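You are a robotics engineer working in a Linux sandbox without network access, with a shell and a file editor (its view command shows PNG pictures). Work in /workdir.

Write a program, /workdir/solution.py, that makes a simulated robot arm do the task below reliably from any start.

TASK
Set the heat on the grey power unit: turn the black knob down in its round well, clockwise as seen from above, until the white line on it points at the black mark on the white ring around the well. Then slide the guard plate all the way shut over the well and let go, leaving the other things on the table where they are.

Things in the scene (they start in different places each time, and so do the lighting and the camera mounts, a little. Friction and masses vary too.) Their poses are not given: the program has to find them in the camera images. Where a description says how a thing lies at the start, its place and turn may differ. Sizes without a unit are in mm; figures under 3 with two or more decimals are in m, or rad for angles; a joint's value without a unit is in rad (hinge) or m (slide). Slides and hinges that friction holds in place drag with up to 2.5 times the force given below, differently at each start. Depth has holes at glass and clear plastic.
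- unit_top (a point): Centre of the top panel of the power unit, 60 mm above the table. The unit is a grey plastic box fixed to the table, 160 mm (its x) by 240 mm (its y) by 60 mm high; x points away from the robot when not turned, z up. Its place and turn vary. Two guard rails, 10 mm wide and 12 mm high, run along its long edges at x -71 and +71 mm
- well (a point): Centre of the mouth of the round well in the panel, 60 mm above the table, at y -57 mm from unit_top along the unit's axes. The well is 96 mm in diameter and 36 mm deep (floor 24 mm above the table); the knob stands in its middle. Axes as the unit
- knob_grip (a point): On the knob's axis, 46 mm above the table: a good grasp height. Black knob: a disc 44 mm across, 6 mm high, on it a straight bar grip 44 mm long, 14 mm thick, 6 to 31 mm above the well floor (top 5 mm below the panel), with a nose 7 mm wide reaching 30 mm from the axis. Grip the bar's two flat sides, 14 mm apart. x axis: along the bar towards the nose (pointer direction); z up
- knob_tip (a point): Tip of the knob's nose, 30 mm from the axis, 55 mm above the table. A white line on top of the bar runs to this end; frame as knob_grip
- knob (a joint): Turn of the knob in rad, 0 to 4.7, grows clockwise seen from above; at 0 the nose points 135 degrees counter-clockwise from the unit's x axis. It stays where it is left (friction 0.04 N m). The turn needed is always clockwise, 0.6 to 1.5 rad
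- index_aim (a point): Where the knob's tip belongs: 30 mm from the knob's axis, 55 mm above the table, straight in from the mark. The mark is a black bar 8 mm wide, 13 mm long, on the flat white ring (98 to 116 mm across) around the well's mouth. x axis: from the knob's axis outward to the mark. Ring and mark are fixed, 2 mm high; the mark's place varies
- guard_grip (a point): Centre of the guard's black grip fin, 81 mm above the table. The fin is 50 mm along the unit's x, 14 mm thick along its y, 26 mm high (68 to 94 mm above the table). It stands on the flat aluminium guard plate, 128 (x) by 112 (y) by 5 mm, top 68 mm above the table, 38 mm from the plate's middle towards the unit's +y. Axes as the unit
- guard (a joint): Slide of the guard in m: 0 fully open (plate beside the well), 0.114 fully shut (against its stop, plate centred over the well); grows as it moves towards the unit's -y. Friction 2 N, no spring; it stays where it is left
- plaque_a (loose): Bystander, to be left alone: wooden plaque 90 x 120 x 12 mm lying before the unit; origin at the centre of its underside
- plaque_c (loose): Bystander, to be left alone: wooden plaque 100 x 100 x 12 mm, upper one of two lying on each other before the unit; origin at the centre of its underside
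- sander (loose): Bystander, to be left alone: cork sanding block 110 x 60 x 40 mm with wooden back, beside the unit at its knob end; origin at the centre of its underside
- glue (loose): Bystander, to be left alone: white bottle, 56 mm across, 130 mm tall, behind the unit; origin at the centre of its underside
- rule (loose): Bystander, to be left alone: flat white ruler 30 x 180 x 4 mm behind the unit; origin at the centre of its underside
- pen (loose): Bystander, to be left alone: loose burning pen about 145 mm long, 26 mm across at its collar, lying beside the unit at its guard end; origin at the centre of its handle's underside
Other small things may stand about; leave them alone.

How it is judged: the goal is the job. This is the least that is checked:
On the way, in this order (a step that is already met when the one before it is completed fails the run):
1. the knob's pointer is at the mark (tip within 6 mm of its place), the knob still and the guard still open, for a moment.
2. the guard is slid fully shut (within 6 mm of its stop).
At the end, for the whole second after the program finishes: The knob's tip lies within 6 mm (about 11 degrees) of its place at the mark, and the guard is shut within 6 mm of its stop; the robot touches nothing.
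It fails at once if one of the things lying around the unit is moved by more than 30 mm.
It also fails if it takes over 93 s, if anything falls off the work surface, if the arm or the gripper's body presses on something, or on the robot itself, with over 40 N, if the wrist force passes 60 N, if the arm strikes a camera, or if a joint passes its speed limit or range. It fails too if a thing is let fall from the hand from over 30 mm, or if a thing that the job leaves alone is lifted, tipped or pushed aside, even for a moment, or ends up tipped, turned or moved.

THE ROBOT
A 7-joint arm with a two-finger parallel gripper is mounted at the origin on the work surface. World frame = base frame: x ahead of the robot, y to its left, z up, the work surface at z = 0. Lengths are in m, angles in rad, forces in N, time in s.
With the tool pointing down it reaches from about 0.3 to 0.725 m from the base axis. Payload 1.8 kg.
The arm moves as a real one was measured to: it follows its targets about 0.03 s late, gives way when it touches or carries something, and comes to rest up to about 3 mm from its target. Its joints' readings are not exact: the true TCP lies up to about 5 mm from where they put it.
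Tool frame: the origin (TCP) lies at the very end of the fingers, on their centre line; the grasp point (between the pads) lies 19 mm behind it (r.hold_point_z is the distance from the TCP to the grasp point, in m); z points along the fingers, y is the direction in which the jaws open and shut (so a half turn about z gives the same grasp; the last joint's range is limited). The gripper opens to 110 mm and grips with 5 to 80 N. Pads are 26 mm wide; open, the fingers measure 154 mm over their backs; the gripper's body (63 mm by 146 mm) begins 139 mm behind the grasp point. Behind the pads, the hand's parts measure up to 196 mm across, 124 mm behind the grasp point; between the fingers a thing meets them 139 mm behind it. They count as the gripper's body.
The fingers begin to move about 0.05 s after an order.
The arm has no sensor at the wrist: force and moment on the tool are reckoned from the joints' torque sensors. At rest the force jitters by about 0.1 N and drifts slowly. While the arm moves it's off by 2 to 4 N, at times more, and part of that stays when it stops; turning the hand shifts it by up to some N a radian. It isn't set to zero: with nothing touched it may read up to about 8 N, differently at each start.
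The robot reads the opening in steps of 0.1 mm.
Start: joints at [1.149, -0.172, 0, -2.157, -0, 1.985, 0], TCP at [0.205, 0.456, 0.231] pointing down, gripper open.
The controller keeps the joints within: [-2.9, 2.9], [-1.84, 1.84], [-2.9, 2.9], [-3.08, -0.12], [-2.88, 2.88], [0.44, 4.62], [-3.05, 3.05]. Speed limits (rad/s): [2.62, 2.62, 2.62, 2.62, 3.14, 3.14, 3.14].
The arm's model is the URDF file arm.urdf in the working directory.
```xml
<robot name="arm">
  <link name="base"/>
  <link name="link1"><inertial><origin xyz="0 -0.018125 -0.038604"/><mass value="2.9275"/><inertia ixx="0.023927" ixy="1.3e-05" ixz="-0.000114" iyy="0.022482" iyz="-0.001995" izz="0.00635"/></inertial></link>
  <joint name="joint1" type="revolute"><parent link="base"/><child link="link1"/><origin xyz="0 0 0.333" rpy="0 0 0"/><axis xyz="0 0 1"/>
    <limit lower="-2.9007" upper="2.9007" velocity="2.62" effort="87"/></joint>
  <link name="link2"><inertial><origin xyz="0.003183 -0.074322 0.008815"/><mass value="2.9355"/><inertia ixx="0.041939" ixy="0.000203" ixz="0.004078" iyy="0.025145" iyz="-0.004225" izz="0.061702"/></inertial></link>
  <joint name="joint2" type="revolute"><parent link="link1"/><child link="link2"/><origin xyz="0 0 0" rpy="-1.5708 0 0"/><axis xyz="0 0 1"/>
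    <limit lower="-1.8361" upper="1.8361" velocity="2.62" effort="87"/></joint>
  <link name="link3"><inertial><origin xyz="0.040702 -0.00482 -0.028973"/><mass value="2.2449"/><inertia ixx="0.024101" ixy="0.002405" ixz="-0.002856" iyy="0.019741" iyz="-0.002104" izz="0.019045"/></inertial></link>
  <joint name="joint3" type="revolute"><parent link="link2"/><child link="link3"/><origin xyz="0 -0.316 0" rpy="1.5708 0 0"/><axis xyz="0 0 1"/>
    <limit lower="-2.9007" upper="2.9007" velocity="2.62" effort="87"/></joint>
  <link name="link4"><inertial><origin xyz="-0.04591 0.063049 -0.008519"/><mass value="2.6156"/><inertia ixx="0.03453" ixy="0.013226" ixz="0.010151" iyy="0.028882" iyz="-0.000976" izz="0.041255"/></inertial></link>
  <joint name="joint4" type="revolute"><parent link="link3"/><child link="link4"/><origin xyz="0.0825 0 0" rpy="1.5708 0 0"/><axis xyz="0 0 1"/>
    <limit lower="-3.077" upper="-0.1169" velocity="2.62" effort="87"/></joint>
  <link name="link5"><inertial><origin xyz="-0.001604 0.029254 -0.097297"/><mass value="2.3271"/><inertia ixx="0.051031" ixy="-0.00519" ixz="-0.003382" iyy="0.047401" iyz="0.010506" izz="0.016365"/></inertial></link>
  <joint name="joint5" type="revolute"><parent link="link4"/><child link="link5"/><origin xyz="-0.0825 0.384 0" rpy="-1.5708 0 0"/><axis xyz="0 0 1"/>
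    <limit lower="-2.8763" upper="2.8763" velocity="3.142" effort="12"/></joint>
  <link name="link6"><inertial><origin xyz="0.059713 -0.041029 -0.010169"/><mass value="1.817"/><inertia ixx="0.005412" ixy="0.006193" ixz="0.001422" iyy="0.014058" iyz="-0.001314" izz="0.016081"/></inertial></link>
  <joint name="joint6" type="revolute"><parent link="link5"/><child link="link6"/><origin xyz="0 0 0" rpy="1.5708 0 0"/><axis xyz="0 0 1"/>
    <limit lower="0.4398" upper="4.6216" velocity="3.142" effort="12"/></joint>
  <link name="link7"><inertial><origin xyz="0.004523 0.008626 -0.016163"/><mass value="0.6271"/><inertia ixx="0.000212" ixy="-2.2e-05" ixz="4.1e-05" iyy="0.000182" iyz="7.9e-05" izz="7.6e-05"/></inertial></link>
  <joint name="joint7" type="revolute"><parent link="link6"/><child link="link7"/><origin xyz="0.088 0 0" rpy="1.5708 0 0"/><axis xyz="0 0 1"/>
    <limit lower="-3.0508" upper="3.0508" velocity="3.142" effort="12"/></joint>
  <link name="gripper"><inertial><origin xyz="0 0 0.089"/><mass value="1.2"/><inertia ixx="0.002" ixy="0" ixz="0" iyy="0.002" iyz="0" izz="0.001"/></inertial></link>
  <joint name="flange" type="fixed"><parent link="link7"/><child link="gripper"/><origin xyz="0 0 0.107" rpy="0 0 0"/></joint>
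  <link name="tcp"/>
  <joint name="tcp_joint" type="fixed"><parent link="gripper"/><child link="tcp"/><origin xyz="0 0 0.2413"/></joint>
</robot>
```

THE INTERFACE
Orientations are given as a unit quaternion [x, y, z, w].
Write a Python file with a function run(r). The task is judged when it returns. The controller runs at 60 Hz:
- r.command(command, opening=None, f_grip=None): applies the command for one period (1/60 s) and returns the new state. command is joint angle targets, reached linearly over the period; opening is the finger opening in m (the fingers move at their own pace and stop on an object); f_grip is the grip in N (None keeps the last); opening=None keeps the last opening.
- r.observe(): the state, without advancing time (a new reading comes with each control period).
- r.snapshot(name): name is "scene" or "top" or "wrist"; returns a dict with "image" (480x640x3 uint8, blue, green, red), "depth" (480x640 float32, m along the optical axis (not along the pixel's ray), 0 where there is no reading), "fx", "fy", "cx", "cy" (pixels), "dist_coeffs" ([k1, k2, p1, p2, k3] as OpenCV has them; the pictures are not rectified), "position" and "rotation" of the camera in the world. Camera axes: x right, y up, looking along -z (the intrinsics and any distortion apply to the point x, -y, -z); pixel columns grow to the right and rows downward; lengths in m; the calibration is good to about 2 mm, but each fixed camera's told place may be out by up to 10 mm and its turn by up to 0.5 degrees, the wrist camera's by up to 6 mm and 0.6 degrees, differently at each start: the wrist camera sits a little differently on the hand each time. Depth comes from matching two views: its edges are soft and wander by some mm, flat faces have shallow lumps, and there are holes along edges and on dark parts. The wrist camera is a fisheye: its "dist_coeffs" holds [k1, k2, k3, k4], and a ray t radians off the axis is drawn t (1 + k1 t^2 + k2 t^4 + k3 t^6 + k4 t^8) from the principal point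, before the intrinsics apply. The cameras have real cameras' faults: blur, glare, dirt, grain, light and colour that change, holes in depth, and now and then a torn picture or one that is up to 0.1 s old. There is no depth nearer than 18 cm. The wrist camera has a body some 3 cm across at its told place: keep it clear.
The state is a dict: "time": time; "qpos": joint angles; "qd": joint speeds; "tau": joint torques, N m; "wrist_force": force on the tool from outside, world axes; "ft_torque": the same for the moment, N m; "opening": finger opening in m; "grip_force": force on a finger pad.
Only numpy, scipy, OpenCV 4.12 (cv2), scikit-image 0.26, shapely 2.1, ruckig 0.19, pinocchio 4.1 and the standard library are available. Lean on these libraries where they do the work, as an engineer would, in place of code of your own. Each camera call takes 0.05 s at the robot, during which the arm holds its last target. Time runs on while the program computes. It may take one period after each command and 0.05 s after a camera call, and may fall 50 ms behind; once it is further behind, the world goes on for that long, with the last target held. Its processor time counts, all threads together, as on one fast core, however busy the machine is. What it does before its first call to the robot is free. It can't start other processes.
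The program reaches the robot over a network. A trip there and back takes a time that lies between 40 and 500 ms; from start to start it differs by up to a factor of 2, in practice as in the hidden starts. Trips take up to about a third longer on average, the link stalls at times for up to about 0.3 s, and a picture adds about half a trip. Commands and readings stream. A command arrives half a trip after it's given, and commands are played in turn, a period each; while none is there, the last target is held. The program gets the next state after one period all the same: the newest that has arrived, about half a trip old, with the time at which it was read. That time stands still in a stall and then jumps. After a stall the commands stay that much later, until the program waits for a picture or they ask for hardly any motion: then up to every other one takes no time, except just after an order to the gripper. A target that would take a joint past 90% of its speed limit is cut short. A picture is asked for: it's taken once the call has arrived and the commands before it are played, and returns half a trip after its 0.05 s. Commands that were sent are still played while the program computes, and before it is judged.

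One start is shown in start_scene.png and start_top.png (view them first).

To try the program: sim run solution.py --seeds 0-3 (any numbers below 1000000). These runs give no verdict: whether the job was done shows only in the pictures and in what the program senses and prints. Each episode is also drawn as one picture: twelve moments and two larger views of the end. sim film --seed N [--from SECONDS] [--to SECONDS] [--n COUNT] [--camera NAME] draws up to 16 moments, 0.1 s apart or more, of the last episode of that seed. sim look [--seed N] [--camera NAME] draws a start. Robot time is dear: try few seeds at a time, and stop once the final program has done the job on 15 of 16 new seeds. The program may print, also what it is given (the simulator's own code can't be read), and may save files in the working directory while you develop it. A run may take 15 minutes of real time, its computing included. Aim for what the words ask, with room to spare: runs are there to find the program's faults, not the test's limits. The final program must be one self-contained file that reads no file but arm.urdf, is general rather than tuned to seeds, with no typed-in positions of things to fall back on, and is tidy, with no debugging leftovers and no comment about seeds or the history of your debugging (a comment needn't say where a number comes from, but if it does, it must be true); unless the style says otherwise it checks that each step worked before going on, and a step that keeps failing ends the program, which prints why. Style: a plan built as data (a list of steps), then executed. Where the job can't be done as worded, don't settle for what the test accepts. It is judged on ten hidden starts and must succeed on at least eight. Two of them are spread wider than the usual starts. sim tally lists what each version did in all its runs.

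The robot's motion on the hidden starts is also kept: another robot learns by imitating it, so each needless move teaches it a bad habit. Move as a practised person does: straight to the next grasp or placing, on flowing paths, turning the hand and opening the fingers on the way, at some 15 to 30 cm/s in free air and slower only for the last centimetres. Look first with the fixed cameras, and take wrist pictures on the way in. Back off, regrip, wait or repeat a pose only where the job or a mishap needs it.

View /workdir/start_scene.png

View /workdir/start_top.png

```bash
cd /workdir; ls -la; sim --help; sim run --help; sim look --help; sim film --help; nproc; python -V
```

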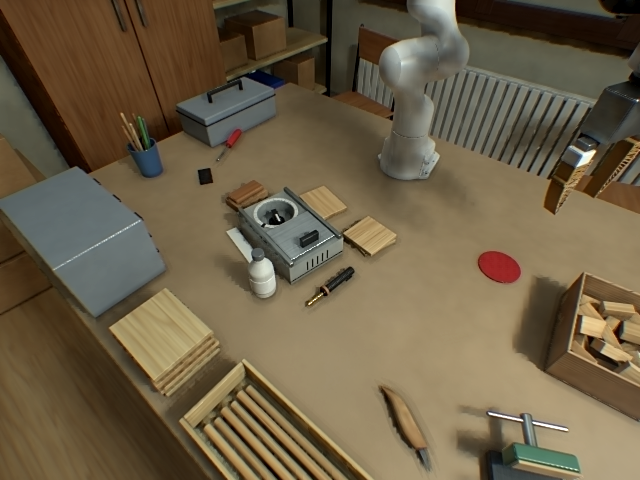

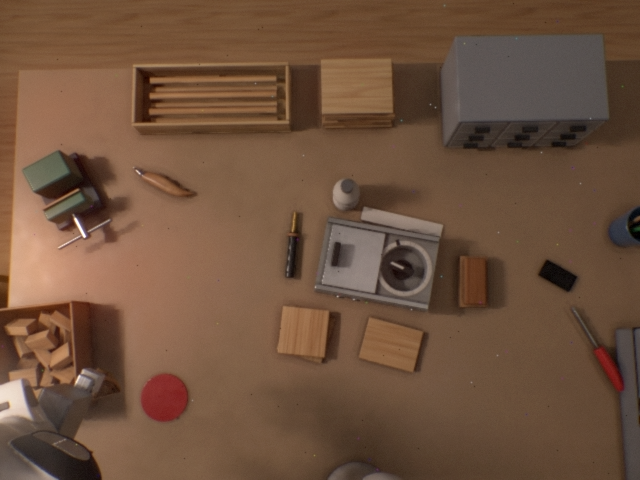

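```text
total 764
drwxr-xr-x  3 agent agent   4096 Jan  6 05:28 .
drwxr-xr-x 23 root  root    4096 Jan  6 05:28 ..
-rw-r--r--  1 agent agent   3548 Jan  1  1970 arm.urdf
drwxr-xr-x  2 agent agent   4096 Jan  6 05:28 pics
-rw-r--r--  1 agent agent 381737 Jan  1  1970 start_scene.png
-rw-r--r--  1 agent agent 380852 Jan  1  1970 start_top.png
usage: sim [-h] {run,look,film,tally} ...

positional arguments:
  {run,look,film,tally}

options:
  -h, --help            show this help message and exit
usage: sim run [-h] [--seeds SEEDS] [--film] program

positional arguments:
  program

options:
  -h, --help     show this help message and exit
  --seeds SEEDS
  --film
usage: sim look [-h] [--seed SEED] [--camera CAMERA]

options:
  -h, --help       show this help message and exit
  --seed SEED
  --camera CAMERA
usage: sim film [-h] [--seed SEED] [--from START] [--to STOP] [--n N]
                [--camera CAMERA]

options:
  -h, --help       show this help message and exit
  --seed SEED
  --from START
  --to STOP
  --n N
  --camera CAMERA
4
Python 3.13.15
```

```bash
cd /workdir; cat arm.urdf | head -5; ls pics; mkdir -p dev; cat > dev/grab0.py <<'E'
import numpy as np, pickle, time
def run(r):
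    s=r.observe(); print(s, r.hold_point_z, [a for a in dir(r) if not a.startswith('_')])
    d={}
    for n in ['top','scene','wrist']:
        d[n]=r.snapshot(n); print(n, r.observe()['time'], {k:v for k,v in d[n].items() if k not in('image','depth')})
    d['s']=s
    pickle.dump(d,open('dev/g0_%d.pkl'%int(abs(d['top']['position'][0])*1e6),'wb'))
E
sim run dev/grab0.py --seeds 0-1; ls dev pics
```

```text
<robot name="arm">
  <link name="base"/>
  <link name="link1"><inertial><origin xyz="0 -0.018125 -0.038604"/><mass value="2.9275"/><inertia ixx="0.023927" ixy="1.3e-05" ixz="-0.000114" iyy="0.022482" iyz="-0.001995" izz="0.00635"/></inertial></link>
  <joint name="joint1" type="revolute"><parent link="base"/><child link="link1"/><origin xyz="0 0 0.333" rpy="0 0 0"/><axis xyz="0 0 1"/>
    <limit lower="-2.9007" upper="2.9007" velocity="2.62" effort="87"/></joint>
seed 0: ran (2.31 s)
  peaks (forces smoothed over 0.04 s; joint_speed as a share of its limit): {'wrist_N': 0.04, 'joint_speed': 0.0}
  printed:
    {'time': 0.0, 'qpos': array([ 1.14899566e+00, -1.72793567e-01,  8.42497800e-06, -2.15928112e+00,
           -2.34307030e-05,  1.98440480e+00,  8.33181162e-06]), 'qd': array([-0.00230838, -0.00098505, -0.0017605 , -0.00040006,  0.00115143,
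            0.00357643,  0.00018893]), 'tau': array([  0.596603  , -28.43287381,   0.49650232,  26.45419129,
             1.01912111,   2.65309077,  -0.12887298]), 'wrist_force': array([ 1.86727642,  1.49083324, -2.36330797]), 'ft_torque': array([ 0.18056628, -0.41076386, -0.11775202]), 'grip_force': 0.0, 'opening': 0.11054800000000001} 0.0189 ['MotionError', 'command', 'hold_point_z', 'observe', 'snapshot']
    top 0.225 {'fx': 605.0666666666666, 'fy': 605.0666666666666, 'cx': 336.3, 'cy': 253.76666666666665, 'dist_coeffs': array([-0.0024,  0.    ,  0.    ,  0.    ,  0.    ]), 'position': array([0.33642507, 0.03834933, 1.29958802]), 'rotation': array([-0.04440674,  0.04579191,  0.70921798, -0.70209757])}
    scene 0.5833 {'fx': 348.66666666666663, 'fy': 348.66666666666663, 'cx': 319.8333333333333, 'cy': 239.83333333333334, 'dist_coeffs': array([0., 0., 0., 0., 0.]), 'position': array([0.90384583, 0.43218152, 0.67885931]), 'rotation': array([0.15353576, 0.3356663 , 0.85122156, 0.37306402])}
    wrist 0.9083 {'fx': 419.3, 'fy': 419.0, 'cx': 319.5, 'cy': 239.5, 'dist_coeffs': array([-0.012,  0.   ,  0.   ,  0.   ]), 'position': array([0.25027151, 0.52718   , 0.4511733 ]), 'rotation': array([-0.12374251,  0.02731233, -0.20825709,  0.9698303 ])}
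seed 1: ran (2.81 s)
  peaks (forces smoothed over 0.04 s; joint_speed as a share of its limit): {'wrist_N': 0.04, 'joint_speed': 0.0}
  printed:
    {'time': 0.0, 'qpos': array([ 1.14900092e+00, -1.72788746e-01,  1.08890679e-06, -2.15928636e+00,
           -2.19447095e-05,  1.98441872e+00, -2.06571913e-06]), 'qd': array([-0.00197706, -0.00014362,  0.00256218,  0.00155999,  0.00143583,
            0.00185663,  0.00083804]), 'tau': array([  0.51603532, -27.29071993,   0.48364889,  27.10330435,
             0.78808291,   3.51722416,  -0.15261044]), 'wrist_force': array([-0.35763504, -2.9171515 , -0.64977171]), 'ft_torque': array([-0.11154236,  0.03003303, -0.13044899]), 'grip_force': 0.0, 'opening': 0.11054800000000001} 0.0189 ['MotionError', 'command', 'hold_point_z', 'observe', 'snapshot']
    top 0.3333 {'fx': 605.0666666666666, 'fy': 605.0666666666666, 'cx': 336.3, 'cy': 253.76666666666665, 'dist_coeffs': array([-0.0024,  0.    ,  0.    ,  0.    ,  0.    ]), 'position': array([0.31308307, 0.05011314, 1.31812378]), 'rotation': array([-0.04920062,  0.04643542,  0.71270597, -0.69819285])}
    scene 0.85 {'fx': 348.66666666666663, 'fy': 348.66666666666663, 'cx': 319.8333333333333, 'cy': 239.83333333333334, 'dist_coeffs': array([0., 0., 0., 0., 0.]), 'position': array([0.90877818, 0.40967968, 0.63821246]), 'rotation': array([0.16083282, 0.33779066, 0.84087217, 0.39110646])}
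    wrist 1.325 {'fx': 419.3, 'fy': 419.0, 'cx': 319.5, 'cy': 239.5, 'dist_coeffs': array([-0.012,  0.   ,  0.   ,  0.   ]), 'position': array([0.25026978, 0.52718109, 0.45117419]), 'rotation': array([-0.12374247,  0.02731229, -0.20825716,  0.96983029])}
2 run
dev:
g0_313083.pkl
g0_336425.pkl
grab0.py

pics:
```

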